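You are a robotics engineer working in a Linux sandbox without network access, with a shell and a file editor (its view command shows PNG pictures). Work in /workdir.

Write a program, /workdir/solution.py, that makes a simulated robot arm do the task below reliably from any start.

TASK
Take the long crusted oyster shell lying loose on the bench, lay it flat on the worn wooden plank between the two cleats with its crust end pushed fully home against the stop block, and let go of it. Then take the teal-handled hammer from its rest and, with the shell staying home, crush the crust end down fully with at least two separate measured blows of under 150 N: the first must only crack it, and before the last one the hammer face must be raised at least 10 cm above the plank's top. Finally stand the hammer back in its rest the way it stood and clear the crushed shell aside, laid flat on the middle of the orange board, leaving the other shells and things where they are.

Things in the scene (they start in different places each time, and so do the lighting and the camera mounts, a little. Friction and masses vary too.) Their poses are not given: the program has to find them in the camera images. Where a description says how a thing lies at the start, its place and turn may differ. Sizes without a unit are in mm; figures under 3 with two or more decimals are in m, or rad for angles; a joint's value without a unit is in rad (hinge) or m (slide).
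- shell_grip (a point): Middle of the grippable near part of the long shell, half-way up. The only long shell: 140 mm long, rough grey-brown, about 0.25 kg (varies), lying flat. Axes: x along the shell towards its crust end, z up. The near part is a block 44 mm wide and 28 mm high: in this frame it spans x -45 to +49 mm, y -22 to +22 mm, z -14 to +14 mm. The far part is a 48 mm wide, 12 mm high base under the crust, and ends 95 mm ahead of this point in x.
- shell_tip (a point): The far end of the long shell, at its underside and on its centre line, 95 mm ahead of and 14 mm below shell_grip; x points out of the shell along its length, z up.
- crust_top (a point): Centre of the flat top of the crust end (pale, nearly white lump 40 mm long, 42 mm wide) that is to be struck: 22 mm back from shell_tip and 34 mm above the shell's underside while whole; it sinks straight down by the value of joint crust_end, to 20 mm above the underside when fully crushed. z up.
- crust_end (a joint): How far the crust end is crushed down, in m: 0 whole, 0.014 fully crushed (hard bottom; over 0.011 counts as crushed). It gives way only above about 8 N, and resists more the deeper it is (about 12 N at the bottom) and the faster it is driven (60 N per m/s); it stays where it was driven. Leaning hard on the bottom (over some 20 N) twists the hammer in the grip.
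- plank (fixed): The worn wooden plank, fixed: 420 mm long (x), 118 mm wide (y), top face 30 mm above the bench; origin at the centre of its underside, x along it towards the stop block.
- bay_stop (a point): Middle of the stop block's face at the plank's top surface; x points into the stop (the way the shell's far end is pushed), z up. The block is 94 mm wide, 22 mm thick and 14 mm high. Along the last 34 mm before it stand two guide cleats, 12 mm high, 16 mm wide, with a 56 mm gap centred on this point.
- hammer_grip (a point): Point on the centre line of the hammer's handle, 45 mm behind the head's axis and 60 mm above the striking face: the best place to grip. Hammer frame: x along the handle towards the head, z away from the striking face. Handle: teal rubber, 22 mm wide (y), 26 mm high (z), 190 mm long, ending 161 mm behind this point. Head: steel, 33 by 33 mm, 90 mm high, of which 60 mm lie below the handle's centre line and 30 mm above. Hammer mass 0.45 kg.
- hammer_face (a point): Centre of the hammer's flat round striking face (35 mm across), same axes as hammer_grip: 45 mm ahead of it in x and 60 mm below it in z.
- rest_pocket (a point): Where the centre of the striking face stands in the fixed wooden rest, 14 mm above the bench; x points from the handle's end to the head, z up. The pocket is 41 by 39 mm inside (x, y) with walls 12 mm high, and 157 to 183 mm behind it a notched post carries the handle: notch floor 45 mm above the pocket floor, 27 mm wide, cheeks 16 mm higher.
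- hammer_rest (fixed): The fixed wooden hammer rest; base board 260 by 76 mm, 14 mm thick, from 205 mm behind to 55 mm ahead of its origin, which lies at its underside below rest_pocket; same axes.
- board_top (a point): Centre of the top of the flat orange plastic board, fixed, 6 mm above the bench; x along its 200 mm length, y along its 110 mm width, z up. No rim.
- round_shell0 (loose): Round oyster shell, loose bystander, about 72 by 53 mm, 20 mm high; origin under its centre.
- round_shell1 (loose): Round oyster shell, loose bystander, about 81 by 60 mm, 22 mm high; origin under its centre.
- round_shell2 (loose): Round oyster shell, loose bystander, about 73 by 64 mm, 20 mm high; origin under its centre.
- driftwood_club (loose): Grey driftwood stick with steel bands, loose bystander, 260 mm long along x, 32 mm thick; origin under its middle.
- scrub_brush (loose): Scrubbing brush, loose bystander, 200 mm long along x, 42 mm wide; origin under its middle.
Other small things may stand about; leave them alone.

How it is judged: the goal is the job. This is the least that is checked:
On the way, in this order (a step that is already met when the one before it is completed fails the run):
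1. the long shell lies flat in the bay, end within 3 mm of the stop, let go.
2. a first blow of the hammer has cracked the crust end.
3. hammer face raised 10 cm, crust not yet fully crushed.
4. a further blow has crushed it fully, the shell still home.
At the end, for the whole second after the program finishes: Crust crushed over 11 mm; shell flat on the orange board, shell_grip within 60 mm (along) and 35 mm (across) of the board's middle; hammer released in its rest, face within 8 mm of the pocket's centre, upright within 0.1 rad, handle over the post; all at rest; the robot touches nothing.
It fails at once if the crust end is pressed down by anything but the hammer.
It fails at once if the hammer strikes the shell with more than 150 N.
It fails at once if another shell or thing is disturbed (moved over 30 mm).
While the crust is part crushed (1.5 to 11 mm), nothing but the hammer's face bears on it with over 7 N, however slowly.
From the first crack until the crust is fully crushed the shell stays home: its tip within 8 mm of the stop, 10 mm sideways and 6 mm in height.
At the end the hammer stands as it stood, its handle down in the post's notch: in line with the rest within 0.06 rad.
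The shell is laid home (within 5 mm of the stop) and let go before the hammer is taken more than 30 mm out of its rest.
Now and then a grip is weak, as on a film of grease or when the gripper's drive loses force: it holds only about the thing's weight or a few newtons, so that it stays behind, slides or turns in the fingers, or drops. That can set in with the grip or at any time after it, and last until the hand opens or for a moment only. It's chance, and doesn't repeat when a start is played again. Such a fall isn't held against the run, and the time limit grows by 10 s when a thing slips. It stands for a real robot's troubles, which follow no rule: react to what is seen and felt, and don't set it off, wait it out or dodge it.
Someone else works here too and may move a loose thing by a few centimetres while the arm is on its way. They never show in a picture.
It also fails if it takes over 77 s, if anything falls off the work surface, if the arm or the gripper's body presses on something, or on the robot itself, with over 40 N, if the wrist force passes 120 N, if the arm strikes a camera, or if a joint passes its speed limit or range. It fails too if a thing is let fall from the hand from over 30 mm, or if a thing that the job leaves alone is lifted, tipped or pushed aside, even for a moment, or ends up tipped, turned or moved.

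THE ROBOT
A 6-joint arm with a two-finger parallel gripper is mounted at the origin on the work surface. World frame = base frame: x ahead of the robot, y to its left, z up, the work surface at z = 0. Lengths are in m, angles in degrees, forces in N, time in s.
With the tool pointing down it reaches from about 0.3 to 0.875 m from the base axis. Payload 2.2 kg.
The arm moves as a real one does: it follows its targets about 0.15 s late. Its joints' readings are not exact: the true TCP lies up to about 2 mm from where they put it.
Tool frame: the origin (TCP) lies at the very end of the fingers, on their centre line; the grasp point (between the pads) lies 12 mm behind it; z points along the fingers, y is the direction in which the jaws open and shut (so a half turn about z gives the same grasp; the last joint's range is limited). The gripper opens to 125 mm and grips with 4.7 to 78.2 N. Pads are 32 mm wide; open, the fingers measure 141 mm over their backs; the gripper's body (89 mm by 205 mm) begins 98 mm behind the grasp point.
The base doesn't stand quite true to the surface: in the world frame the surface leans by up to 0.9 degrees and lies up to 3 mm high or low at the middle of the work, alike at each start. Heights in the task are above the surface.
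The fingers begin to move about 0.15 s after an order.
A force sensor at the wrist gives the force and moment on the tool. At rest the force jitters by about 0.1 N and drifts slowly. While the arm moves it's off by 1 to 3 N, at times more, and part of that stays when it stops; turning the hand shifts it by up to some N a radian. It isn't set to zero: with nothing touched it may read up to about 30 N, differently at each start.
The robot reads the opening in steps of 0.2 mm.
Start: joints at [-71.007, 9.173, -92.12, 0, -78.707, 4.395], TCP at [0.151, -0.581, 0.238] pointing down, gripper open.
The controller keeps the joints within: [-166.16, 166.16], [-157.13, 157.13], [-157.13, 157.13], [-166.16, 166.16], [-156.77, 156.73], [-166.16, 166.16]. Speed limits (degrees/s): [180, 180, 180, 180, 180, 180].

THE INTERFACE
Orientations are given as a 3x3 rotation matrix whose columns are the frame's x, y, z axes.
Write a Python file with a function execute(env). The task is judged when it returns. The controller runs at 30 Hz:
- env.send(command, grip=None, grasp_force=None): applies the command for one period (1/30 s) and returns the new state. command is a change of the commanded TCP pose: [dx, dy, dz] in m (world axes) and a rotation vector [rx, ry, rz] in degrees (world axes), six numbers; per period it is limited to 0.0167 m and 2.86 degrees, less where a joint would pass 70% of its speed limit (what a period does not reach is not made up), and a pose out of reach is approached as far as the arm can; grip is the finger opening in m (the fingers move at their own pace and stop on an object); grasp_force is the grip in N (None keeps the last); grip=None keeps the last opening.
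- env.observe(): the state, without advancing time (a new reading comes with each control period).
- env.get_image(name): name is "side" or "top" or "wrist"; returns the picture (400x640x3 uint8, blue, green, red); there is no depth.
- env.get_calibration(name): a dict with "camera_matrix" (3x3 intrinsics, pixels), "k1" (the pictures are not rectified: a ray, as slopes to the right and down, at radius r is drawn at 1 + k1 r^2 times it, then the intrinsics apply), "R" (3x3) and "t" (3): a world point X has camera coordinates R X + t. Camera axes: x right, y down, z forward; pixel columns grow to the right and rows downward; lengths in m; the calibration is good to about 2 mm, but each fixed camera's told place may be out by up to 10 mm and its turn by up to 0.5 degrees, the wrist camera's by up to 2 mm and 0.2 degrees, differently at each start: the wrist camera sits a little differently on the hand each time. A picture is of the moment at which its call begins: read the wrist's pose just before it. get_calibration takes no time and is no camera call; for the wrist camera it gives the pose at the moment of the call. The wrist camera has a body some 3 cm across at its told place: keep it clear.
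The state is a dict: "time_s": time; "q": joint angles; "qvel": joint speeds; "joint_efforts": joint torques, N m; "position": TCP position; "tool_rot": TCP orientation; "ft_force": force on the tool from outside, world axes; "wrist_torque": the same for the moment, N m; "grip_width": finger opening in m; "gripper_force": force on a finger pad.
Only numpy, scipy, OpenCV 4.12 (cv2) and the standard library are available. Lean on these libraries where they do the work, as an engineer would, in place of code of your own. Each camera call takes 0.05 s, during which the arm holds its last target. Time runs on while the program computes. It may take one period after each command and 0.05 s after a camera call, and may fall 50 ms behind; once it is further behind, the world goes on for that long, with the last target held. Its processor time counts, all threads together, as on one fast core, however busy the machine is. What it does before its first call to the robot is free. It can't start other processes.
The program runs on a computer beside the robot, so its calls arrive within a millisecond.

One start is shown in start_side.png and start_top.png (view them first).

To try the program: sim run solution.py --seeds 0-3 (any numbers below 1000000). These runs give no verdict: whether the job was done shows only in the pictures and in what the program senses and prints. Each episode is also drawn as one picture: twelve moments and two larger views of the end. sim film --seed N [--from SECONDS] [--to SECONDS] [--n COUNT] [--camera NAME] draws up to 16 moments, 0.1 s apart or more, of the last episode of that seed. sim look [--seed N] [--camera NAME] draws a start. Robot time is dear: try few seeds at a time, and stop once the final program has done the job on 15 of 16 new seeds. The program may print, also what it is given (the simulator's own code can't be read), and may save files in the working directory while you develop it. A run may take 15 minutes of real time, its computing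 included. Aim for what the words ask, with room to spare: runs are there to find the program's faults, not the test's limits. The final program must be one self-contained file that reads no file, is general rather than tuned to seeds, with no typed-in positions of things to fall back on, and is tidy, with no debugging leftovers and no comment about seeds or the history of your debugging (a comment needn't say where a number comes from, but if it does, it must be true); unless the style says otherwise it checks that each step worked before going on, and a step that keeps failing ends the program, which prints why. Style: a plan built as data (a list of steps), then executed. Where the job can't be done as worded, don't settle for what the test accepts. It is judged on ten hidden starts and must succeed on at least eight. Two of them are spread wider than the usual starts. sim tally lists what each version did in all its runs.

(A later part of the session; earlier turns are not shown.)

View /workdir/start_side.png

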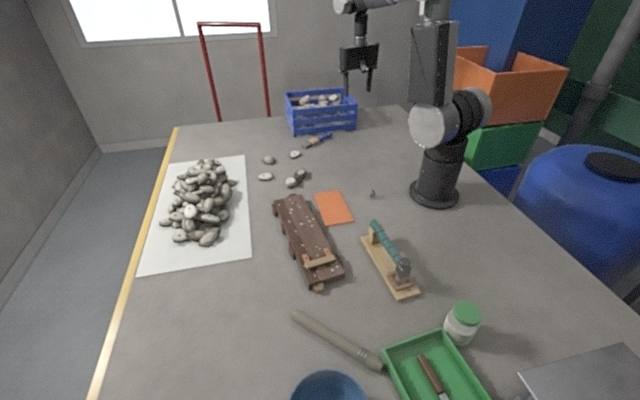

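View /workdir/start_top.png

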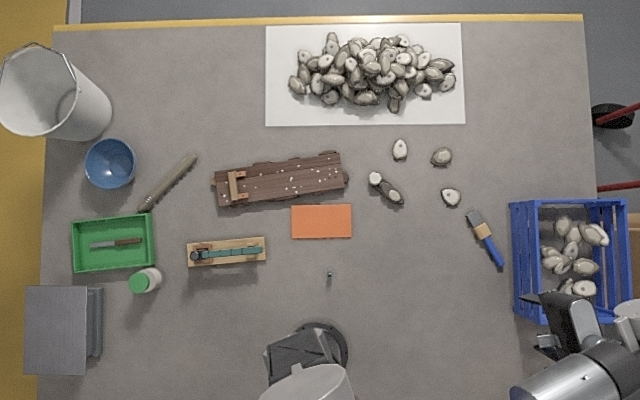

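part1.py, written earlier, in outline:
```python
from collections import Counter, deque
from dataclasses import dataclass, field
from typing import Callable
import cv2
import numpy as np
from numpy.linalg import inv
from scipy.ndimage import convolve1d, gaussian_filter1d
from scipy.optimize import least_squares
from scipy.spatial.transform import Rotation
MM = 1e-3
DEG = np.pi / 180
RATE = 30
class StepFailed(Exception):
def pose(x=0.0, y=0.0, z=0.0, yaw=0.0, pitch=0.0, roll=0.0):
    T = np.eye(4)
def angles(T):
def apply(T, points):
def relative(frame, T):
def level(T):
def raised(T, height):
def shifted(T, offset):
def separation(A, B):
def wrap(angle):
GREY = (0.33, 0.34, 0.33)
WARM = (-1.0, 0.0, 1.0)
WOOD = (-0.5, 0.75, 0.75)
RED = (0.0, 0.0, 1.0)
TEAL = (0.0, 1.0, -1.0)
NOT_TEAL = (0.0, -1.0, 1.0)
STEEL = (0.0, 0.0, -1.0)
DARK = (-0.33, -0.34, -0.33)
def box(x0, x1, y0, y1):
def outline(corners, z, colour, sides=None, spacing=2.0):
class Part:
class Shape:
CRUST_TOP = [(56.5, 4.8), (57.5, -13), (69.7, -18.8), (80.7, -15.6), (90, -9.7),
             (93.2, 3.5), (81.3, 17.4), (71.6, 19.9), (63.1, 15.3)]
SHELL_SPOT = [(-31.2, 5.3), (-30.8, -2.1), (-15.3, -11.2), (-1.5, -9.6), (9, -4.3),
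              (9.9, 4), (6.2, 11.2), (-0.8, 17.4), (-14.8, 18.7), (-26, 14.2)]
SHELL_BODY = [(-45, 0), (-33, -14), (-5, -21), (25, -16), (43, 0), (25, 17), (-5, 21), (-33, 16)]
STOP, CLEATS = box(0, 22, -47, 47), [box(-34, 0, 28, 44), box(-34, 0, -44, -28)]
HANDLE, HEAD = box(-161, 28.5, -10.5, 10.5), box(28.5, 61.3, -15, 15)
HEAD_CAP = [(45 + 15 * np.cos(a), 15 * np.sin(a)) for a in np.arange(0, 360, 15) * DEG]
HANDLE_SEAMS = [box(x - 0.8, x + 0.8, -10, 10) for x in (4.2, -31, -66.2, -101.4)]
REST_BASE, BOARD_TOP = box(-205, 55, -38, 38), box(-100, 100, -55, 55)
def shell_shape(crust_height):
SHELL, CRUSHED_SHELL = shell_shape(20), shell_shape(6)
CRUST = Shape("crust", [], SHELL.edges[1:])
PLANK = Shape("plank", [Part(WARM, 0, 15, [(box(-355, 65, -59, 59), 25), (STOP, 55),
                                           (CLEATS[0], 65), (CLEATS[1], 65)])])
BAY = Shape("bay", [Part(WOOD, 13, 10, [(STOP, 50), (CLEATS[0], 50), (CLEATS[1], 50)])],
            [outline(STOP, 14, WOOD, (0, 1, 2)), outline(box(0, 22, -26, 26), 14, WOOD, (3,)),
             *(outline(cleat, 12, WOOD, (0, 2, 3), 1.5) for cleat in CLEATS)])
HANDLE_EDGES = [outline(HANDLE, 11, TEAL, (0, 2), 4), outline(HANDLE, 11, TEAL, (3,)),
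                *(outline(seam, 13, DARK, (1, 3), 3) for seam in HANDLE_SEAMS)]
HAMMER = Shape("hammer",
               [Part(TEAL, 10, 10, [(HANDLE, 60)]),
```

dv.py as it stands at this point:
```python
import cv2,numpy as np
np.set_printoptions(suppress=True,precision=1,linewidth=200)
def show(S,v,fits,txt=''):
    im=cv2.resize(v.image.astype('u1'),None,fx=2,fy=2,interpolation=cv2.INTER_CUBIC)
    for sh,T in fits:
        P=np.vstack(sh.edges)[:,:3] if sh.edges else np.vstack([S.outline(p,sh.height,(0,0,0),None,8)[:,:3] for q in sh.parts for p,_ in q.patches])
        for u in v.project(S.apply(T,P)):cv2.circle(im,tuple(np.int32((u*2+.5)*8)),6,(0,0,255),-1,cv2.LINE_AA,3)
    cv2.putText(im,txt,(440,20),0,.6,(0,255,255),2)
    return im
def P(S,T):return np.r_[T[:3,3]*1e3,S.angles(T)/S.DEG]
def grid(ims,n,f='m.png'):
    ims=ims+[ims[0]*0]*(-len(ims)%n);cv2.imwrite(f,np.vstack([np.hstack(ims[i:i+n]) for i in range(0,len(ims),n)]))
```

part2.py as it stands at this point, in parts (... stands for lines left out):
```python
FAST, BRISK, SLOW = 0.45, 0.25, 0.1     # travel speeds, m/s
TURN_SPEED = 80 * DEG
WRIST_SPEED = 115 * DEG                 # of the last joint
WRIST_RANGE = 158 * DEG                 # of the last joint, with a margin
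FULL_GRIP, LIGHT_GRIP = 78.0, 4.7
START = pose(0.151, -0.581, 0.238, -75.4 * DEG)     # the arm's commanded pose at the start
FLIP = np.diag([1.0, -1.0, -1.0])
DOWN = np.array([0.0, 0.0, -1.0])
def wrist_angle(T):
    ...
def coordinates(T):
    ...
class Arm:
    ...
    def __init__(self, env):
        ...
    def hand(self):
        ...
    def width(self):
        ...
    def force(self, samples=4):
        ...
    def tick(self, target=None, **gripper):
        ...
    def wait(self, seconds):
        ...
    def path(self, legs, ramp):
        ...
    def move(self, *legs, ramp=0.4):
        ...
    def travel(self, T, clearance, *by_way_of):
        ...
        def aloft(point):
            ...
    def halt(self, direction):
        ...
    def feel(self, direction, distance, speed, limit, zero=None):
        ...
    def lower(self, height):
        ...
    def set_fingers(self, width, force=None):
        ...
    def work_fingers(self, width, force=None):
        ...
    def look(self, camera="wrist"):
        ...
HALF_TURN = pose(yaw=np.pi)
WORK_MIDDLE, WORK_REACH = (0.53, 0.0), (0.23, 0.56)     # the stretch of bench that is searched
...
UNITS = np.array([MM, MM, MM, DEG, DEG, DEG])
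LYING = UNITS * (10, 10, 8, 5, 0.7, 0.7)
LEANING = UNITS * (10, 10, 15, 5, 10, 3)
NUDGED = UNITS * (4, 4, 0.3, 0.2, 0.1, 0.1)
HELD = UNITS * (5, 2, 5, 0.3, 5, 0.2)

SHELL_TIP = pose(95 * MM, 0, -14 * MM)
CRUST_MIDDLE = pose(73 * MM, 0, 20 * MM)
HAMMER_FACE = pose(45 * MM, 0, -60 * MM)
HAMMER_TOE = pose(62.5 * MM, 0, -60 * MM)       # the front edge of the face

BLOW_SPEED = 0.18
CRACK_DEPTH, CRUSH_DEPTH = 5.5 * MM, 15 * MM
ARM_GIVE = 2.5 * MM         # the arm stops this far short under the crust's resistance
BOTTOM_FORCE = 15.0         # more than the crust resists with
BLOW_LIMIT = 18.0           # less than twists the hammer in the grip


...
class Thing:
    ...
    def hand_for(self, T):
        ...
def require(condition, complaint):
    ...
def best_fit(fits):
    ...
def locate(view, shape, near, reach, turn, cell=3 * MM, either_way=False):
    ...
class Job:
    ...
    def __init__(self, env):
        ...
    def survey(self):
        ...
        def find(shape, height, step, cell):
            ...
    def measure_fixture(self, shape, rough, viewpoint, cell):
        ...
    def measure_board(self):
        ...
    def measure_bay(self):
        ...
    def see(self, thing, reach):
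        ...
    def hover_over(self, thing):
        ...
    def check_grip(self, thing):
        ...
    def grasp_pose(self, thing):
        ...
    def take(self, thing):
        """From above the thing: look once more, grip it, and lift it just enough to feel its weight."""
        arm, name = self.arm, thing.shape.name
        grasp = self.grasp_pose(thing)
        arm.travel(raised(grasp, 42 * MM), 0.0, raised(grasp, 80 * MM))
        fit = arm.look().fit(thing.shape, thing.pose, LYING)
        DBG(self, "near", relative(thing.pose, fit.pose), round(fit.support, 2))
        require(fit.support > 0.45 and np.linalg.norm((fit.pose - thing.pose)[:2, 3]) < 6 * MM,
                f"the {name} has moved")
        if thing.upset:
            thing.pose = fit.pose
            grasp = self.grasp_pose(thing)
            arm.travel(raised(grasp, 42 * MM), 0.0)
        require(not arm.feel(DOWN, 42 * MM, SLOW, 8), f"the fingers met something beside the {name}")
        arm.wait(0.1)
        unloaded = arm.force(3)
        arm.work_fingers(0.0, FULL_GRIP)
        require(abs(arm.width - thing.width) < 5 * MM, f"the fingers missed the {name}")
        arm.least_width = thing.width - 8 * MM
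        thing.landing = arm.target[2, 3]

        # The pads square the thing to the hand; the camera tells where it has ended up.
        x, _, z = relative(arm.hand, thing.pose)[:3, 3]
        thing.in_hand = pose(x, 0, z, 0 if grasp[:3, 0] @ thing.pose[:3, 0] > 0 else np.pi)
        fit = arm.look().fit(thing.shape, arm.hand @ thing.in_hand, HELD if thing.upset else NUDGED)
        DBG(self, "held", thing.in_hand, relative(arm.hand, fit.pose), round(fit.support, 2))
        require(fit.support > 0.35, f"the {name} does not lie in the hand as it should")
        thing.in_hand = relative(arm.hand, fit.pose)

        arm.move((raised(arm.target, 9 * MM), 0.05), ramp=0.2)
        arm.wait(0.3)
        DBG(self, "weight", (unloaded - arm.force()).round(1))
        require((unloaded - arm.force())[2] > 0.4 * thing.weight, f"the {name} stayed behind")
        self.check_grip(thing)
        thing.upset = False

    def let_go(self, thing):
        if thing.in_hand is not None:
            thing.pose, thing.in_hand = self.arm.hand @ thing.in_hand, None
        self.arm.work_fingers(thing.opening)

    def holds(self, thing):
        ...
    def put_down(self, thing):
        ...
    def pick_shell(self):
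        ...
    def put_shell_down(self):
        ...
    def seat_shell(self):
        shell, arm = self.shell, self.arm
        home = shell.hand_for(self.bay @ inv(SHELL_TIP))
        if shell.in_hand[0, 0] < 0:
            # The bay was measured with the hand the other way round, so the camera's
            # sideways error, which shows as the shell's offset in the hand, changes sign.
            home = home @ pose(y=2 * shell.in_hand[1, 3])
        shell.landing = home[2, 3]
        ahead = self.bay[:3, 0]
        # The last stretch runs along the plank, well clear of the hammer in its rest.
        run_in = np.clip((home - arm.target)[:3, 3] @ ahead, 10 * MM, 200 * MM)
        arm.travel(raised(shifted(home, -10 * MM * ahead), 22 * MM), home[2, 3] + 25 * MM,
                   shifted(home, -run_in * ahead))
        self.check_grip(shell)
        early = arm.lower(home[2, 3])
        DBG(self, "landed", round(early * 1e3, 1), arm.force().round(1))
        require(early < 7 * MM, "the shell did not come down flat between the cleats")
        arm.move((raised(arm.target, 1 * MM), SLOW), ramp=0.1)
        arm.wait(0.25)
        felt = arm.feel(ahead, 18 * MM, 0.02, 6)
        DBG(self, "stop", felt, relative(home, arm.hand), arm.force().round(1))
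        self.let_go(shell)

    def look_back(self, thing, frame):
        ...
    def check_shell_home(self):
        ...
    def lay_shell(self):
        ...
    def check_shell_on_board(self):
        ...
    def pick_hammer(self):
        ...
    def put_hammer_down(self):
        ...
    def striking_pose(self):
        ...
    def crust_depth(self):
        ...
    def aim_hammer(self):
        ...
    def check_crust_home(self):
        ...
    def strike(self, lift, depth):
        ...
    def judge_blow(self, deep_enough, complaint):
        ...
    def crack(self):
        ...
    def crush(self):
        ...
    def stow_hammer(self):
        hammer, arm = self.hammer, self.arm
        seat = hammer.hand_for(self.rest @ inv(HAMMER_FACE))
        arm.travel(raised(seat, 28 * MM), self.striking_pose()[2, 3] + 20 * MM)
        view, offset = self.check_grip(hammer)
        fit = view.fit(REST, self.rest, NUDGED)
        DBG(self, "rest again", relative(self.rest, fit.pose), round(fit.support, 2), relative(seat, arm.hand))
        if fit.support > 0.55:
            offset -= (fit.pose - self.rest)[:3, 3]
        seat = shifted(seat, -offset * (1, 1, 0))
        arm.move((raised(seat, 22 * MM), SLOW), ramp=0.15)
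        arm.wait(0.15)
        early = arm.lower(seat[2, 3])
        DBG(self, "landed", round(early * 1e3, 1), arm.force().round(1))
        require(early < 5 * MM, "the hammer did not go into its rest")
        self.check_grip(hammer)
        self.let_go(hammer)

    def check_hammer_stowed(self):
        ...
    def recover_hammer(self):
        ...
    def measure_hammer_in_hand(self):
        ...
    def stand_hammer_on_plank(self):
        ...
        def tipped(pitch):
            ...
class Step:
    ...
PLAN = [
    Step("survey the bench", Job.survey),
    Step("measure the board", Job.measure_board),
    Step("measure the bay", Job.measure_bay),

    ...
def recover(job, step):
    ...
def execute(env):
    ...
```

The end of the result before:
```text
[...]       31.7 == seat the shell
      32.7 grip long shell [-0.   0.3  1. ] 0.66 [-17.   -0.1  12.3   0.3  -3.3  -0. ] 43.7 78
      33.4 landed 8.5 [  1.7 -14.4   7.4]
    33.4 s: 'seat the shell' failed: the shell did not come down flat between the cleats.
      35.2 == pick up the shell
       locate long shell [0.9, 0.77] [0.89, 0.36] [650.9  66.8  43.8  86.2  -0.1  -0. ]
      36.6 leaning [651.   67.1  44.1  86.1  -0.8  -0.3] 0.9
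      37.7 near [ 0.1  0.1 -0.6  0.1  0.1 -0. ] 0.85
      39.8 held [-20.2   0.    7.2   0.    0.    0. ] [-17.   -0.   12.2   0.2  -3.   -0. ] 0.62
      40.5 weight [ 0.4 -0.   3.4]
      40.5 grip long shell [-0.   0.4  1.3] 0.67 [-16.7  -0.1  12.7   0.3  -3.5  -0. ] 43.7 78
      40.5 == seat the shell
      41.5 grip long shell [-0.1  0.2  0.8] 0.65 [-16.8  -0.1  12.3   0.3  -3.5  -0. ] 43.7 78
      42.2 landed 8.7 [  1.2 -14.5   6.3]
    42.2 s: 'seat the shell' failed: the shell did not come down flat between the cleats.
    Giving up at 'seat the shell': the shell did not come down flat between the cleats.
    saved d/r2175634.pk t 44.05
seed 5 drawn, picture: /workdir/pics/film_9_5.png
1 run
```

```bash
cd /workdir; cat > t8.py <<'E'
import pickle,numpy as np,part1 as S,time,sys
from part1 import *
from dv import *
FLIP=np.diag([1.,-1,-1])
def H(st):
    T=pose(*st['position']);T[:3,:3]=st['tool_rot']@FLIP;return T
L,I=pickle.load(open(sys.argv[1],'rb'));a,b,step=map(float,sys.argv[2:5]);ts=list(map(float,sys.argv[5:]))
for c,k,st in L[::int(step)]:
    if a<st['time_s']<b:print(round(st['time_s'],2),P(S,H(st)),st['ft_force'],st['wrist_torque']*100,round(st['grip_width']*1e3,1),round(st['gripper_force'],1),st['q'][5].round())
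ims=[]
for t in ts:
    n,c,im,st=min(I,key=lambda x:abs(x[3]['time_s']-t));ims.append(show(S,View(n,c,im),[],str(round(st['time_s'],1)))[:,400:880])
if ims:grid(ims,4)
E
python3 t8.py d/r2175634.pk 23.2 26.6 2 19.9 23.9 27.8 32.7
```

View /workdir/m.png

```text
23.27 [644.5 -15.3  65.1  85.4  -1.9  -0.1] [ -0.1 -14.4  -6.3] [-91.4 -22.5  54.1] 43.7 77.4 -85.0
23.33 [646.6  13.2  65.2  85.8  -1.9  -0.1] [  1.5 -13.   -5.6] [-79.8 -25.3  55.5] 43.7 77.4 -83.0
23.4 [648.3  40.2  65.   86.   -2.   -0.1] [  3.6 -12.8  -4.6] [-62.9 -26.5  54. ] 43.7 77.4 -81.0
23.47 [649.4  62.5  64.4  86.2  -2.   -0.1] [  3.3 -10.4  -4.5] [-48.4 -26.4  56.1] 43.7 77.4 -79.0
23.53 [649.8  77.8  63.5  86.3  -2.   -0. ] [ 1.4 -9.6 -5.5] [-48.  -24.6  56.4] 43.7 77.4 -78.0
23.6 [649.6  85.7  62.6  86.3  -2.    0. ] [  0.8 -12.2  -5.4] [-55.9 -22.3  56.4] 43.7 77.4 -77.0
23.67 [649.6  88.2  61.7  86.1  -2.    0.1] [  1.9 -13.3  -6.2] [-76.3 -21.1  54.6] 43.7 77.4 -77.0
23.73 [649.8  88.3  61.3  86.   -2.    0.1] [  1.9 -14.3  -5.8] [-87.3 -20.7  56.4] 43.7 77.4 -76.0
23.8 [650.1  88.2  61.2  85.9  -2.    0.1] [  2.6 -14.7  -5.6] [-92.8 -21.6  55.6] 43.7 77.4 -76.0
23.87 [650.4  88.4  61.2  85.9  -2.    0. ] [  2.4 -14.2  -5.4] [-85.8 -22.1  56.5] 43.7 77.4 -76.0
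23.98 [650.6  88.3  61.2  85.8  -2.    0. ] [  2.4 -14.5  -5.4] [-91.3 -23.5  56.4] 43.7 77.4 -76.0
24.05 [650.6  88.5  61.1  85.8  -2.    0. ] [  2.3 -14.5  -5.2] [-89.5 -20.8  55.6] 43.7 77.4 -76.0
24.12 [650.8  89.   60.9  85.9  -2.   -0. ] [  2.4 -14.8  -5. ] [-87.5 -19.7  55.9] 43.7 77.4 -76.0
24.18 [651.4  89.4  60.2  85.9  -2.   -0.1] [  2.3 -14.7  -4.7] [-87.5 -20.3  55.8] 43.7 77.4 -76.0
24.25 [652.   89.8  58.5  85.9  -2.   -0.1] [  2.6 -13.7  -4.9] [-86.9 -21.8  55.5] 43.7 77.4 -76.0
24.32 [652.5  90.   56.   85.9  -2.   -0.2] [  2.7 -13.7  -5. ] [-86.2 -26.5  56.5] 43.7 77.4 -76.0
24.38 [652.1  90.   52.7  85.9  -2.   -0.1] [  1.9 -15.2  -1.8] [-71.3 -32.6  52.5] 43.7 77.5 -76.0
24.45 [652.6  89.8  51.4  86.   -2.   -0.2] [ -1.1 -15.2   9. ] [-22.1  29.6  71.7] 43.7 77.4 -76.0
24.52 [653.5  89.9  51.4  86.   -2.   -0.3] [  0.9 -16.3   9.8] [-26.  -22.9  61.9] 43.7 77.4 -76.0
24.58 [653.7  90.1  52.   86.   -2.   -0.3] [  2.2 -15.8   5. ] [-58.1 -44.6  52. ] 43.7 77.5 -76.0
24.65 [653.7  90.1  52.1  85.9  -2.1  -0.4] [  2.9 -14.8   2. ] [-49.7 -52.8  50.6] 43.7 77.5 -76.0
24.72 [653.6  90.2  52.2  85.9  -2.1  -0.4] [  3.2 -14.8   1.6] [-57.9 -62.1  46.2] 43.7 77.5 -76.0
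24.78 [653.6  90.1  52.2  85.9  -2.1  -0.4] [  3.1 -15.    1.9] [-56.6 -64.7  45.1] 43.7 77.5 -76.0
24.85 [653.6  90.1  51.9  85.9  -2.   -0.3] [  2.9 -16.1   7.1] [-41.7 -65.8  48.5] 43.7 77.5 -76.0
24.92 [654.2  89.9  51.3  86.   -2.   -0.4] [  1.2 -16.7  16.4] [  3.1 -40.2  64.9] 43.7 78.0 -76.0
24.98 [654.2  90.   50.7  86.   -2.   -0.4] [ -0.2 -17.6  19.2] [-18.7 -16.9  63.5] 43.7 78.0 -76.0
25.05 [654.2  90.1  50.9  86.   -2.1  -0.4] [  2.6 -15.    8.9] [-18.4 -65.6  50.9] 43.7 78.0 -76.0
25.12 [650.5  90.5  49.   86.   -2.    0. ] [  2.5 -13.1  -4.8] [-75.6 -13.7  53.7] 43.9 4.7 -76.0
25.18 [647.7  90.   48.1  85.9  -2.    0.4] [  1.3 -14.9  -6.3] [-92.5   0.5  56.7] 43.9 4.7 -76.0
25.25 [649.2  90.1  49.3  85.9  -2.    0.2] [  3.6 -14.5  -5. ] [-87.8 -38.   54.3] 43.9 4.7 -76.0
25.32 [649.1  90.3  49.9  86.   -2.    0.2] [  2.3 -14.   -5. ] [-85.  -18.8  55.4] 43.9 4.7 -76.0
25.38 [648.9  90.1  49.8  85.9  -2.    0.2] [  2.3 -14.3  -5.6] [-90.4 -20.8  54.6] 43.9 4.7 -76.0
25.45 [649.3  90.2  50.2  85.9  -2.    0.1] [  2.7 -14.2  -5.3] [-87.9 -24.8  54.3] 43.9 4.7 -76.0
25.52 [649.4  90.4  50.5  85.9  -2.    0.1] [  2.4 -13.8  -5.4] [-84.7 -20.2  54.6] 43.9 4.7 -76.0
25.58 [649.5  90.2  50.4  85.9  -2.    0.1] [  2.7 -14.1  -5.4] [-88.  -25.   54.4] 43.9 4.7 -76.0
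25.65 [649.4  90.3  50.4  85.9  -2.    0.1] [  2.2 -14.1  -5.1] [-87.5 -15.6  54.4] 43.9 4.7 -76.0
25.72 [650.3  90.5  49.7  85.9  -2.    0. ] [  3.3 -13.8  -4.5] [-85.3 -24.7  54.7] 43.9 4.7 -76.0
25.78 [650.9  90.5  48.1  85.9  -2.   -0. ] [  2.7 -14.7  -4.9] [-89.7 -22.8  54.6] 43.9 4.7 -76.0
25.85 [651.2  90.6  46.1  85.9  -2.   -0.1] [  2.7 -14.   -5.4] [-87.4 -18.3  53.6] 43.9 4.7 -76.0
25.92 [651.7  90.6  44.3  85.9  -2.1  -0.1] [  2.4 -14.1  -5.2] [-86.  -26.4  54. ] 43.9 4.7 -76.0
25.98 [651.6  90.5  42.3  85.9  -2.   -0.1] [  2.8 -14.5  -5.1] [-87.  -25.9  54.8] 43.9 4.7 -76.0
26.05 [651.   90.4  40.6  85.9  -2.   -0. ] [  2.2 -14.2  -4.1] [-90.  -23.2  55.4] 43.9 4.7 -76.0
26.12 [650.9  90.4  40.1  85.9  -2.   -0. ] [  1.8 -14.2  -4. ] [-88.2  -9.4  56. ] 43.9 4.7 -76.0
26.18 [651.2  90.4  40.   85.9  -2.   -0.1] [  2.2 -14.1  -1.2] [-82.9 -17.1  54.5] 43.9 4.7 -76.0
26.25 [651.2  90.4  40.   85.9  -2.   -0.1] [  1.8 -14.2  -1.2] [-88.3 -13.7  52.6] 43.9 4.7 -76.0
26.32 [651.3  90.4  40.   86.   -2.   -0.1] [  2.3 -14.1  -2. ] [-83.9 -17.2  55. ] 45.1 0.0 -76.0
26.38 [651.3  90.4  39.8  86.   -2.   -0.1] [  2.7 -14.2  -2.1] [-83.8 -22.9  54.9] 57.1 0.0 -76.0
26.45 [651.   90.4  39.5  86.   -2.   -0.1] [  2.8 -14.3  -2.6] [-86.  -21.5  54.5] 65.4 0.0 -76.0
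26.52 [650.8  90.3  39.3  86.   -2.   -0. ] [  2.5 -14.1  -2.1] [-84.6 -20.7  55.4] 67.4 0.0 -76.0
26.58 [650.7  90.3  39.2  86.   -2.   -0. ] [  2.5 -14.   -2.3] [-84.8 -20.6  54.5] 67.8 0.0 -76.0
```

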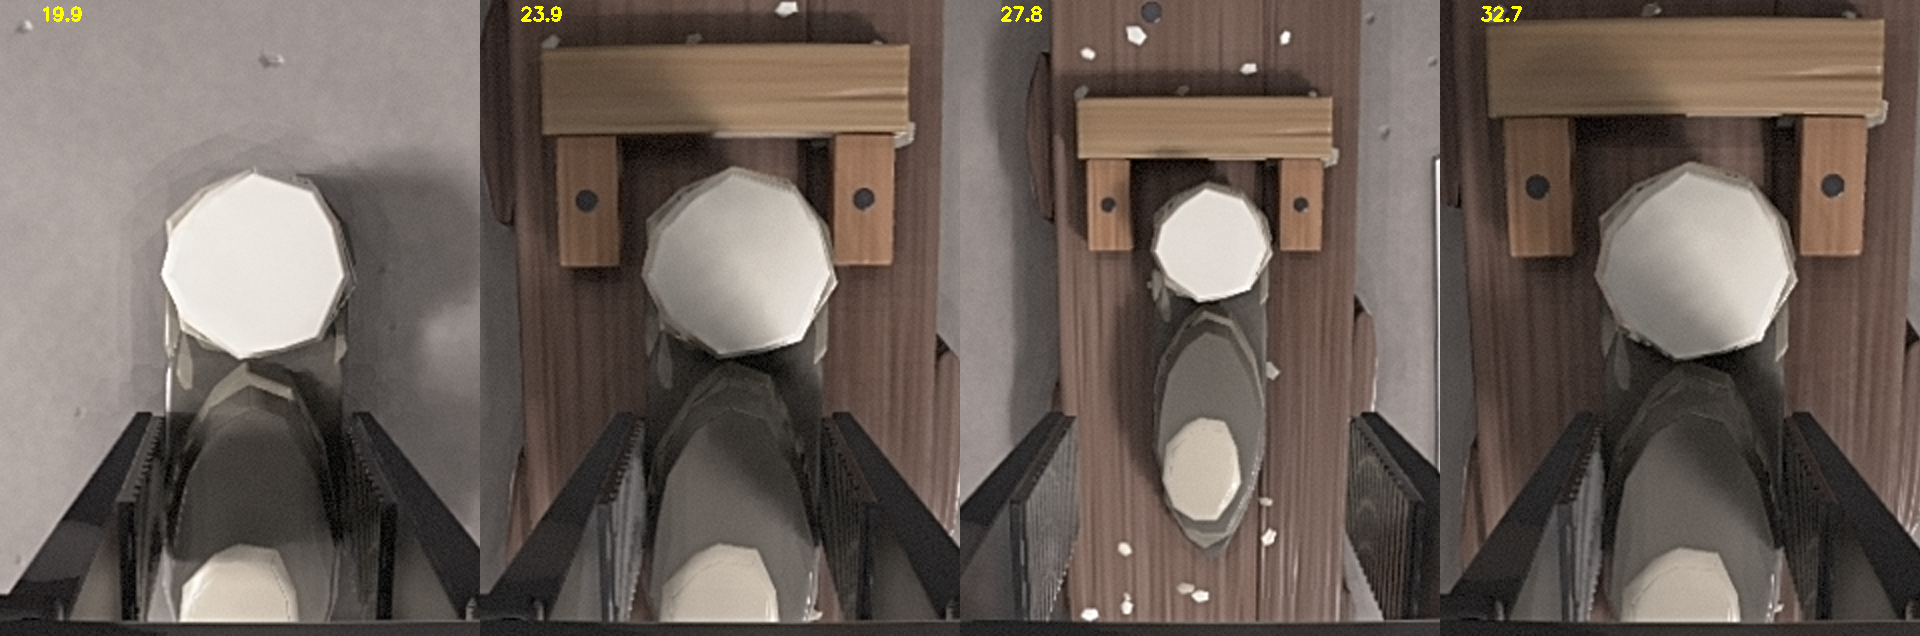

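```bash
cd /workdir; cat > t9.py <<'E'
import pickle,numpy as np,sys
np.set_printoptions(suppress=True,precision=1,linewidth=250)
def go(f,a,b):
    L,I=pickle.load(open(f,'rb'));c=np.array([.151,-.581,.238]);o=[]
    for cmd,k,st in L:
        c=c+cmd[:3]
        if a<st['time_s']<b:
            r=c[:2]/np.linalg.norm(c[:2]);e=(st['position']-c)*1e3;o.append([c[2]*1e3,st['position'][2]*1e3,e[:2]@r,e[1]*r[0]-e[0]*r[1],np.linalg.norm(c[:2])*1e3])
    o=np.array(o)[::2].T;print(f,a,round(o[4,-1]));print(o[:4])
for f,a,b in[('2164694',11.1,12.8),('2164694',27.2,29.1),('2164724',11.6,13.3),('2164724',27.2,29.2),('2164401',14,15.4),('2164724',36.5,37.6),('2164724',17.5,19.3),('2175634',27.9,30.6)]:go(f'd/r{f}.pk',a,b)
E
python3 t9.py
```

```text
d/r2164694.pk 11.1 679
[[58.3 58.3 58.3 58.3 58.3 58.3 58.  56.4 53.6 50.4 47.2 44.1 41.2 39.6 39.3 39.3 39.3 39.2 38.7 37.9 36.9 36.  38.2 38.2 38.3]
 [63.  61.6 60.4 59.7 59.5 59.5 59.2 59.  58.5 57.2 55.1 52.3 48.7 45.  42.  40.3 40.  40.2 40.2 40.  39.6 38.7 38.3 38.2 38.3]
 [-1.6 -0.2 -0.4 -0.5 -0.2 -0.   0.1  0.1 -0.1  0.4  1.4  1.9  1.3  0.5  0.  -0.2  0.1  0.6  0.7  0.6  0.8  0.7  1.   1.2  1.2]
 [-5.7 -1.5 -0.9 -1.3 -1.1 -1.  -1.1 -0.9 -0.7 -0.4 -0.   0.1  0.2  0.2  0.2  0.2  0.2  0.3  0.3  0.3  0.3  0.4  0.3  0.3  0.3]]
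d/r2164694.pk 27.2 598
[[78.2 77.3 77.2 77.2 77.2 77.2 77.2 76.9 75.2 72.3 69.  65.7 62.4 59.1 56.2 54.5 54.2 54.2 54.2 54.1 53.6 52.8 51.8 50.9 49.9 49.  48.  51.3]
 [94.9 85.7 80.4 78.8 78.9 79.  78.7 78.2 78.1 77.6 75.9 73.  69.4 66.  62.7 59.6 56.9 55.3 54.8 54.9 54.8 54.8 54.5 53.5 52.5 51.4 51.3 51.3]
 [ 3.   0.7 -0.5  0.2  1.4  1.8  1.4  0.8  0.8  1.2  1.3  1.   0.4  0.1  0.2  0.2  0.  -0.2 -0.   0.4  0.4  0.5  0.7  0.6  0.5  0.5  0.4  0.4]
 [-0.2 -0.3 -0.7 -0.6 -0.7 -0.8 -0.7 -0.6 -0.4 -0.2 -0.   0.1  0.1  0.1  0.1  0.1  0.1  0.1  0.1  0.2  0.2  0.2  0.2  0.3  0.2  0.2  0.1  0.1]]
d/r2164724.pk 11.6 643
[[ 56.3  56.   56.   56.   56.   56.   56.   55.7  54.1  51.3  48.1  44.9  41.8  38.9  37.3  37.   37.   37.   36.9  36.4  35.6  34.6  33.7  36.4  36.4]
 [ 60.9  59.8  58.5  57.5  57.1  57.1  57.1  56.9  56.7  56.2  54.8  52.6  49.9  46.3  42.7  39.8  38.1  37.7  37.8  37.8  37.7  37.3  36.4  36.5  36.5]
 [ -7.1  -2.5  -0.8  -0.8  -0.7  -0.3  -0.1   0.    0.   -0.1   0.4   1.4   1.9   1.4   0.6   0.1  -0.1   0.1   0.6   0.7   0.7   0.9   0.8   1.3   1.3]
 [-15.9  -6.2  -1.9  -1.2  -1.3  -1.2  -1.1  -1.2  -0.7  -0.5  -0.2   0.1   0.2   0.3   0.3   0.2   0.2   0.2   0.3   0.3   0.3   0.3   0.3   0.3   0.3]]
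d/r2164724.pk 27.2 526
[[77.6 75.6 75.2 75.2 75.2 75.2 75.2 75.2 74.3 71.9 68.7 65.4 62.1 58.8 55.6 53.2 52.3 52.2 52.2 52.2 52.  51.3 50.3 49.4 48.4 47.5 46.5 49.3 49.3]
 [98.  89.  82.5 78.9 77.6 77.2 77.  76.5 76.2 75.9 74.8 72.4 69.2 65.8 62.4 59.2 56.2 54.  53.  52.9 53.  52.9 52.7 52.  51.  49.9 49.3 49.3 49.2]
 [ 5.1  2.6  1.9  1.3  1.5  1.8  1.8  1.2  0.9  1.   1.2  1.2  0.7  0.3  0.2  0.3  0.2 -0.2 -0.2  0.3  0.5  0.5  0.7  0.7  0.6  0.5  0.5  0.5  0.5]
 [-1.  -0.4 -0.4 -0.4 -0.4 -0.4 -0.2 -0.   0.1  0.1  0.2  0.2  0.2  0.2  0.1  0.1  0.1  0.1  0.1  0.1  0.2  0.2  0.2  0.2  0.2  0.2  0.1  0.1  0.1]]
d/r2164401.pk 14 591
[[ 57.8  57.5  57.5  57.5  57.5  57.5  57.5  57.2  55.6  52.7  49.6  46.4  43.2  40.4  38.8  38.5  38.5  38.5  40.1  40.1  40.2]
 [ 63.4  62.5  61.3  60.1  59.2  58.7  58.5  58.3  58.2  57.7  56.4  54.3  51.4  47.7  44.1  41.3  40.2  40.1  40.1  40.1  40.1]
 [ -1.    0.5   0.8   0.3  -0.2  -0.1   0.1   0.2   0.4   0.8   1.4   2.2   2.4   1.5   0.7   0.2   0.2   1.    1.1   1.1   1.1]
 [-18.3  -7.5  -2.4  -1.3  -1.2  -1.3  -1.2  -1.2  -0.8  -0.5  -0.3  -0.    0.1   0.2   0.2   0.2   0.2   0.3   0.3   0.3   0.3]]
d/r2164724.pk 36.5 436
[[22.7 22.7 22.7 22.7 22.7 22.7 22.4 20.9 18.2 15.2 12.2  9.4  7.9  7.7 10.  10. ]
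 [33.4 28.5 25.9 25.  24.6 24.3 23.7 23.5 22.9 21.3 18.7 15.6 12.6 10.2 10.   9.9]
 [ 2.3  1.3  0.9  1.2  1.3  1.2  0.7  0.5  0.8  0.9  0.6  0.2 -0.1 -0.4  0.9  1. ]
 [ 1.8  0.9  0.8  0.8  0.9  0.8  0.8  0.8  0.8  0.8  0.8  0.7  0.5  0.5  0.4  0.4]]
d/r2164724.pk 17.5 525
[[182.  181.5 178.1 168.9 152.6 131.7 112.   98.6  92.2  90.5  90.4  90.4  90.4  90.4  90.4  90.3  88.6  83.8  77.5  71.   64.6  58.1  52.3  49.1  48.4  48.4]
 [183.  182.8 182.6 181.5 177.4 168.  152.2 133.  114.5 101.   93.7  91.8  92.1  92.   91.8  91.8  91.5  91.1  89.   84.4  78.1  71.3  64.8  58.6  53.3  50.1]
 [  1.1   0.9   0.4  -0.9  -1.   -0.6  -0.7  -1.1  -2.1  -3.2  -3.1  -1.5   0.5   1.    0.8   1.1   0.9   1.2   1.8   1.6   0.8   0.2   0.   -0.   -0.5  -0.8]
 [ -0.7  -0.6  -0.7  -1.3  -2.   -2.3  -2.1  -1.4  -0.8  -0.4  -0.2   0.    0.2   0.3   0.3   0.3   0.3   0.3   0.4   0.4   0.3   0.2   0.2   0.2   0.2   0.1]]
d/r2175634.pk 27.9 658
[[162.1 161.6 158.6 150.2 135.1 115.8  97.7  85.3  79.4  77.9  77.8  77.8  77.8  77.8  77.8  77.8  77.8  77.7  77.6  77.5  77.4  77.4  77.4  77.4  77.4  77.4  77.4  77.3  75.5  70.8  64.4  58.   51.5  45.1  39.2  36.   35.4  35.4  35.4]
 [162.4 162.5 162.5 162.2 159.7 151.4 136.1 117.5 100.2  87.4  80.9  79.5  80.   79.9  79.4  79.3  79.1  79.   78.9  78.7  78.4  78.2  78.   78.   77.9  77.9  77.9  77.9  77.8  77.5  75.6  71.2  64.8  58.   51.5  45.3  40.   36.8  36. ]
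 [  0.1   0.2   0.2   0.2   2.3   3.6   2.8   1.1  -0.6  -2.   -2.1  -0.5   1.1   1.5   1.1   1.    0.8   0.7   0.7   0.7   0.5   0.4   0.3   0.4   0.4   0.3   0.3   0.3   0.3   0.7   1.3   1.4   0.6  -0.1  -0.2  -0.2  -0.6  -1.   -0.5]
 [  0.1   0.2   0.3   0.5   0.8   1.1   1.3   1.2   1.2   1.    1.    1.1   1.3   1.2   0.9   0.6   0.4   0.3   0.2   0.1   0.1   0.1   0.1   0.1   0.1   0.2   0.2   0.2   0.2   0.2   0.3   0.3   0.2   0.2   0.2   0.3   0.2   0.2   0.3]]
```

```bash
cd /workdir; python3 - <<'E'
s=open('part2.py').read()
def rep(a,b):
    global s
    assert s.count(a)==1,a
    s=s.replace(a,b)
rep("""        fit = arm.look().fit(thing.shape, arm.hand @ thing.in_hand, HELD if thing.upset else NUDGED)
""","""        spread = HELD if thing is self.hammer and thing.upset else NUDGED
        fit = arm.look().fit(thing.shape, arm.hand @ thing.in_hand, spread)
""")
rep("""        thing.in_hand = relative(arm.hand, fit.pose)
""","""        seen = relative(arm.hand, fit.pose)
        thing.in_hand = pose(*seen[:3, 3], angles(thing.in_hand)[0], angles(seen)[1])
""")
rep("""    def let_go(self, thing):""",'''    def lower_into(self, thing, shape, fixture):
        """Line the held thing up on a fixture just below and let it down.  Returns how early it landed."""
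        arm = self.arm
        view, offset = self.check_grip(thing)
        fit = view.fit(shape, fixture, NUDGED, (6, 2))
        DBG(self, "again", relative(fixture, fit.pose), round(fit.support, 2))
        if fit.support > 0.55:
            offset -= (fit.pose - fixture)[:3, 3]
        arm.move((shifted(arm.target, -offset * (1, 1, 0)), SLOW), ramp=0.15)
        early = arm.lower(thing.landing)
        DBG(self, "landed", round(early * 1e3, 1), arm.force().round(1))
        return early

    def let_go(self, thing):''')
rep("""-10 * MM * ahead), 22 * MM), home[2, 3] + 25 * MM,
                   shifted(home, -run_in * ahead))
        self.check_grip(shell)
        early = arm.lower(home[2, 3])
        DBG(self, "landed", round(early * 1e3, 1), arm.force().round(1))
        require(early < 7 * MM, "the shell did not come down flat between the cleats")
""","""-10 * MM * ahead), ENTRY_HEIGHT), home[2, 3] + ENTRY_HEIGHT,
                   shifted(home, -run_in * ahead))
        require(self.lower_into(shell, BAY, self.bay) < 8 * MM,
                "the shell did not come down flat between the cleats")
""")
a=s.index("        arm.travel(raised(seat, 28 * MM)");b=s.index("        self.check_grip(hammer)\n        self.let_go(hammer)")
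s=s[:a]+"""        hammer.landing = seat[2, 3]
        arm.travel(raised(seat, ENTRY_HEIGHT), self.striking_pose()[2, 3] + 20 * MM)
        require(self.lower_into(hammer, REST, self.rest) < 5 * MM, "the hammer did not go into its rest")
"""+s[b:]
rep("BLOW_SPEED = 0.18","ENTRY_HEIGHT = 30 * MM      # the arm sways as it sets off; from here it is steady before a tight fit\nBLOW_SPEED = 0.18")
rep("arm.feel(ahead, 18 * MM, 0.02, 6)","arm.feel(ahead, 20 * MM, 0.02, 6)")
open('part2.py','w').write(s)
E
cat part1.py part2.py dbg.py inj.py rec.py > dev.py; sim run dev.py --seeds 5
```

```text
seed 5: ran (62.25 s, 1.22 s of it while the program computed)
  peaks (forces smoothed over 0.04 s; joint_speed as a share of its limit): {'wrist_N': 8.03, 'joint_speed': 0.4}
  printed:
      0.0 == survey the bench
      0.0 plank 0.81 [654.6 176.4  30.   85.    0.    0. ]
      0.0 orange board 0.88 [ 470. -130.    6.   80.    0.    0.]
      0.0 hammer 0.71 [373.4 327.2  74.   84.    0.    0. ]
      0.0 long shell 0.88 [ 407.2 -295.8   14.  -150.     0.     0. ]
      0.0 == measure the board
       locate orange board [0.94] [0.98] [ 468.4 -129.     0.8   83.7   -0.    -0.1]
      3.0 == measure the bay
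       locate bay [0.8] [0.98] [655.8 174.1  29.6  86.1   0.    0.1]
      4.5 == pick up the shell
       locate long shell [0.86, 0.73] [0.84, 0.45] [ 405.3 -300.1    9.7 -147.4   -0.    -0. ]
      9.5 near [-0.1 -0.1 -0.1  0.1 -0.1 -0. ] 0.78
      10.7 held [-19.6   0.    7.2   0.    0.    0. ] [-19.6  -0.1   7.2   0.1  -0.   -0. ] 0.53
      11.5 weight [-0.1 -0.3  3.3]
      11.5 grip long shell [-1.5 -1.   5. ] 0.6 [-18.1  -0.2   9.2   0.1  -1.8   0. ] 43.7 78
      11.5 == seat the shell
    12.6 s: 'seat the shell' failed: the load fell out of the fingers.
      13.2 == pick up the shell
       locate long shell [0.76, 0.83] [0.35, 0.86] [ 392.5 -324.7   23.5   56.7    0.    -0. ]
       locate long shell [0.89, 0.76] [0.89, 0.41] [ 427.8 -272.5   15.4 -123.5    0.1    0. ]
      15.9 leaning [ 428.1 -272.    14.7 -123.5    1.8    0.1] 0.91
      17.0 near [-0.3 -0.  -0.4  0.   0.3  0. ] 0.81
      19.1 held [-19.5   0.    7.2   0.    0.    0. ] [-19.3   0.1   7.1   0.1   0.   -0. ] 0.54
      19.8 weight [-0.1 -0.1  3.2]
      19.8 grip long shell [ 1.   1.2 -4.7] 0.72 [-20.3   0.    5.7   0.2   2.   -0. ] 43.7 77
      19.8 == seat the shell
      23.9 grip long shell [0.6 0.9 2.2] 0.78 [-18.5  -0.3   8.4  -0.   -0.5   0. ] 43.7 77
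      23.9 again [ 0.3  0.1  0.1  0.   0.  -0. ] 0.83
      25.0 landed 6.4 [  2.1 -14.6   2.2]
      26.6 stop True [1.1 0.5 7.9 0.1 0.3 0.1] [  2.5 -21.5  -4.3]
      27.0 == check that the shell is home
       locate long shell [0.88, 0.76] [0.88, 0.32] [648.8  77.9  44.3  85.3  -0.1  -0. ]
      28.2 look back [-96.4   0.5  14.7  -0.8  -0.1  -0. ] [-1.4 -0.8  0.9 -0.8 -0.1 -0. ]
      28.2 == pick up the hammer
       locate hammer [0.7, 0.54] [0.78, 0.3] [377.9 333.5  69.7  82.4  -0.3  -0.1]
      29.9 rest [386.6 379.1  10.5  82.2  -0.1   0. ] 0.99 [-1.1  2.5 -0.5  0.2 -0.2 -0.1]
      31.0 near [ 0.3  0.3  0.1  0.2 -0.1 -0.1] 0.89
      32.2 held [-6.6  0.  21.2  0.   0.   0. ] [-6.3 -0.6 21.2  0.  -0.  -0. ] 0.64
      33.0 weight [-0.   0.2  4.7]
      33.0 grip hammer [0.  0.5 0.1] 0.67 [-6.2 -0.6 20.9  0.1 -0.4 -0. ] 21.3 78
      33.0 == aim the hammer
      35.7 grip hammer [ 1.3  1.  -1.6] 0.23 [-3.5 -1.8 20.8 -0.   1.6 -0. ] 22.1 5
    35.7 s: 'aim the hammer' failed: the hammer has slipped in the fingers.
      36.5 grip hammer [ 0.6 -1.5 -3.4] 0.22 [-5.1 -1.3 19.8 -0.   2.5 -0. ] 22.1 5
      37.7 swung [ 0.8 -0.5 23.2 -0.1 54.1 -0.1] 0.67
      43.6 == pick up the hammer
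       locate hammer [0.54, 0.36] [0.4, 0.18] [638.7 -85.1  92.1  87.1   0.1  -0. ]
      45.1 leaning [638.3 -93.3  79.9  86.4  -5.8  -0.5] 0.53
    45.1 s: 'pick up the hammer' failed: the hammer is not to be seen the right way up.
      45.6 == pick up the hammer
       locate hammer [0.64, 0.52] [0.46, 0.47] [638.4 -86.1  79.6  86.7   0.1  -0.1]
       locate hammer [0.55, 0.36] [0.35, 0.19] [638.4 -85.7  90.2  87.2   0.2  -0.1]
      47.6 leaning [638.4 -95.3  73.   86.2  -2.3  -0.8] 0.55
    47.6 s: 'pick up the hammer' failed: the hammer is not to be seen the right way up.
      48.1 == pick up the hammer
       locate hammer [0.63, 0.52] [0.49, 0.49] [638.2 -86.   80.1  86.9   0.1  -0.1]
       locate hammer [0.55, 0.36] [0.35, 0.12] [638.2 -86.8  83.7  87.    0.1  -0.1]
      50.2 leaning [638.3 -94.3  76.6  86.2  -4.3  -1.1] 0.55
      51.4 near [-0.8 -0.1  0.7  0.3  0.1 -0. ] 0.5
    53.4 s: 'pick up the hammer' failed: the fingers missed the hammer.
      53.8 == pick up the hammer
       locate hammer [0.56, 0.36] [0.37, 0.16] [639.2 -88.1  73.2  86.3  -0.1  -0.1]
      55.0 leaning [639.7 -90.4  73.9  86.1 -14.4  -2.3] 0.55
      56.3 near [2.  0.2 2.2 0.  0.  0. ] 0.37
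    56.3 s: 'pick up the hammer' failed: the hammer has moved.
      56.7 == pick up the hammer
       locate hammer [0.54, 0.37] [0.39, 0.18] [639.1 -89.8  71.7  86.3  -0.1   0. ]
      57.9 leaning [639.4 -87.8  71.9  86.3 -17.9  -1.4] 0.53
    57.9 s: 'pick up the hammer' failed: the hammer is not to be seen the right way up.
      58.3 == pick up the hammer
       locate hammer [0.65, 0.52] [0.45, 0.37] [639.2 -86.2  80.2  86.6   0.1  -0. ]
       locate hammer [0.55, 0.36] [0.37, 0.2] [639.  -86.9  82.8  87.1  -0.    0. ]
      60.4 leaning [639.7 -89.   70.9  86.2 -16.3  -1.6] 0.53
    60.4 s: 'pick up the hammer' failed: the hammer is not to be seen the right way up.
    Giving up at 'pick up the hammer': the hammer is not to be seen the right way up.
    saved d/r2178845.pk t 60.8917
seed 5 drawn, picture: /workdir/pics/film_10_5.png
1 run
```

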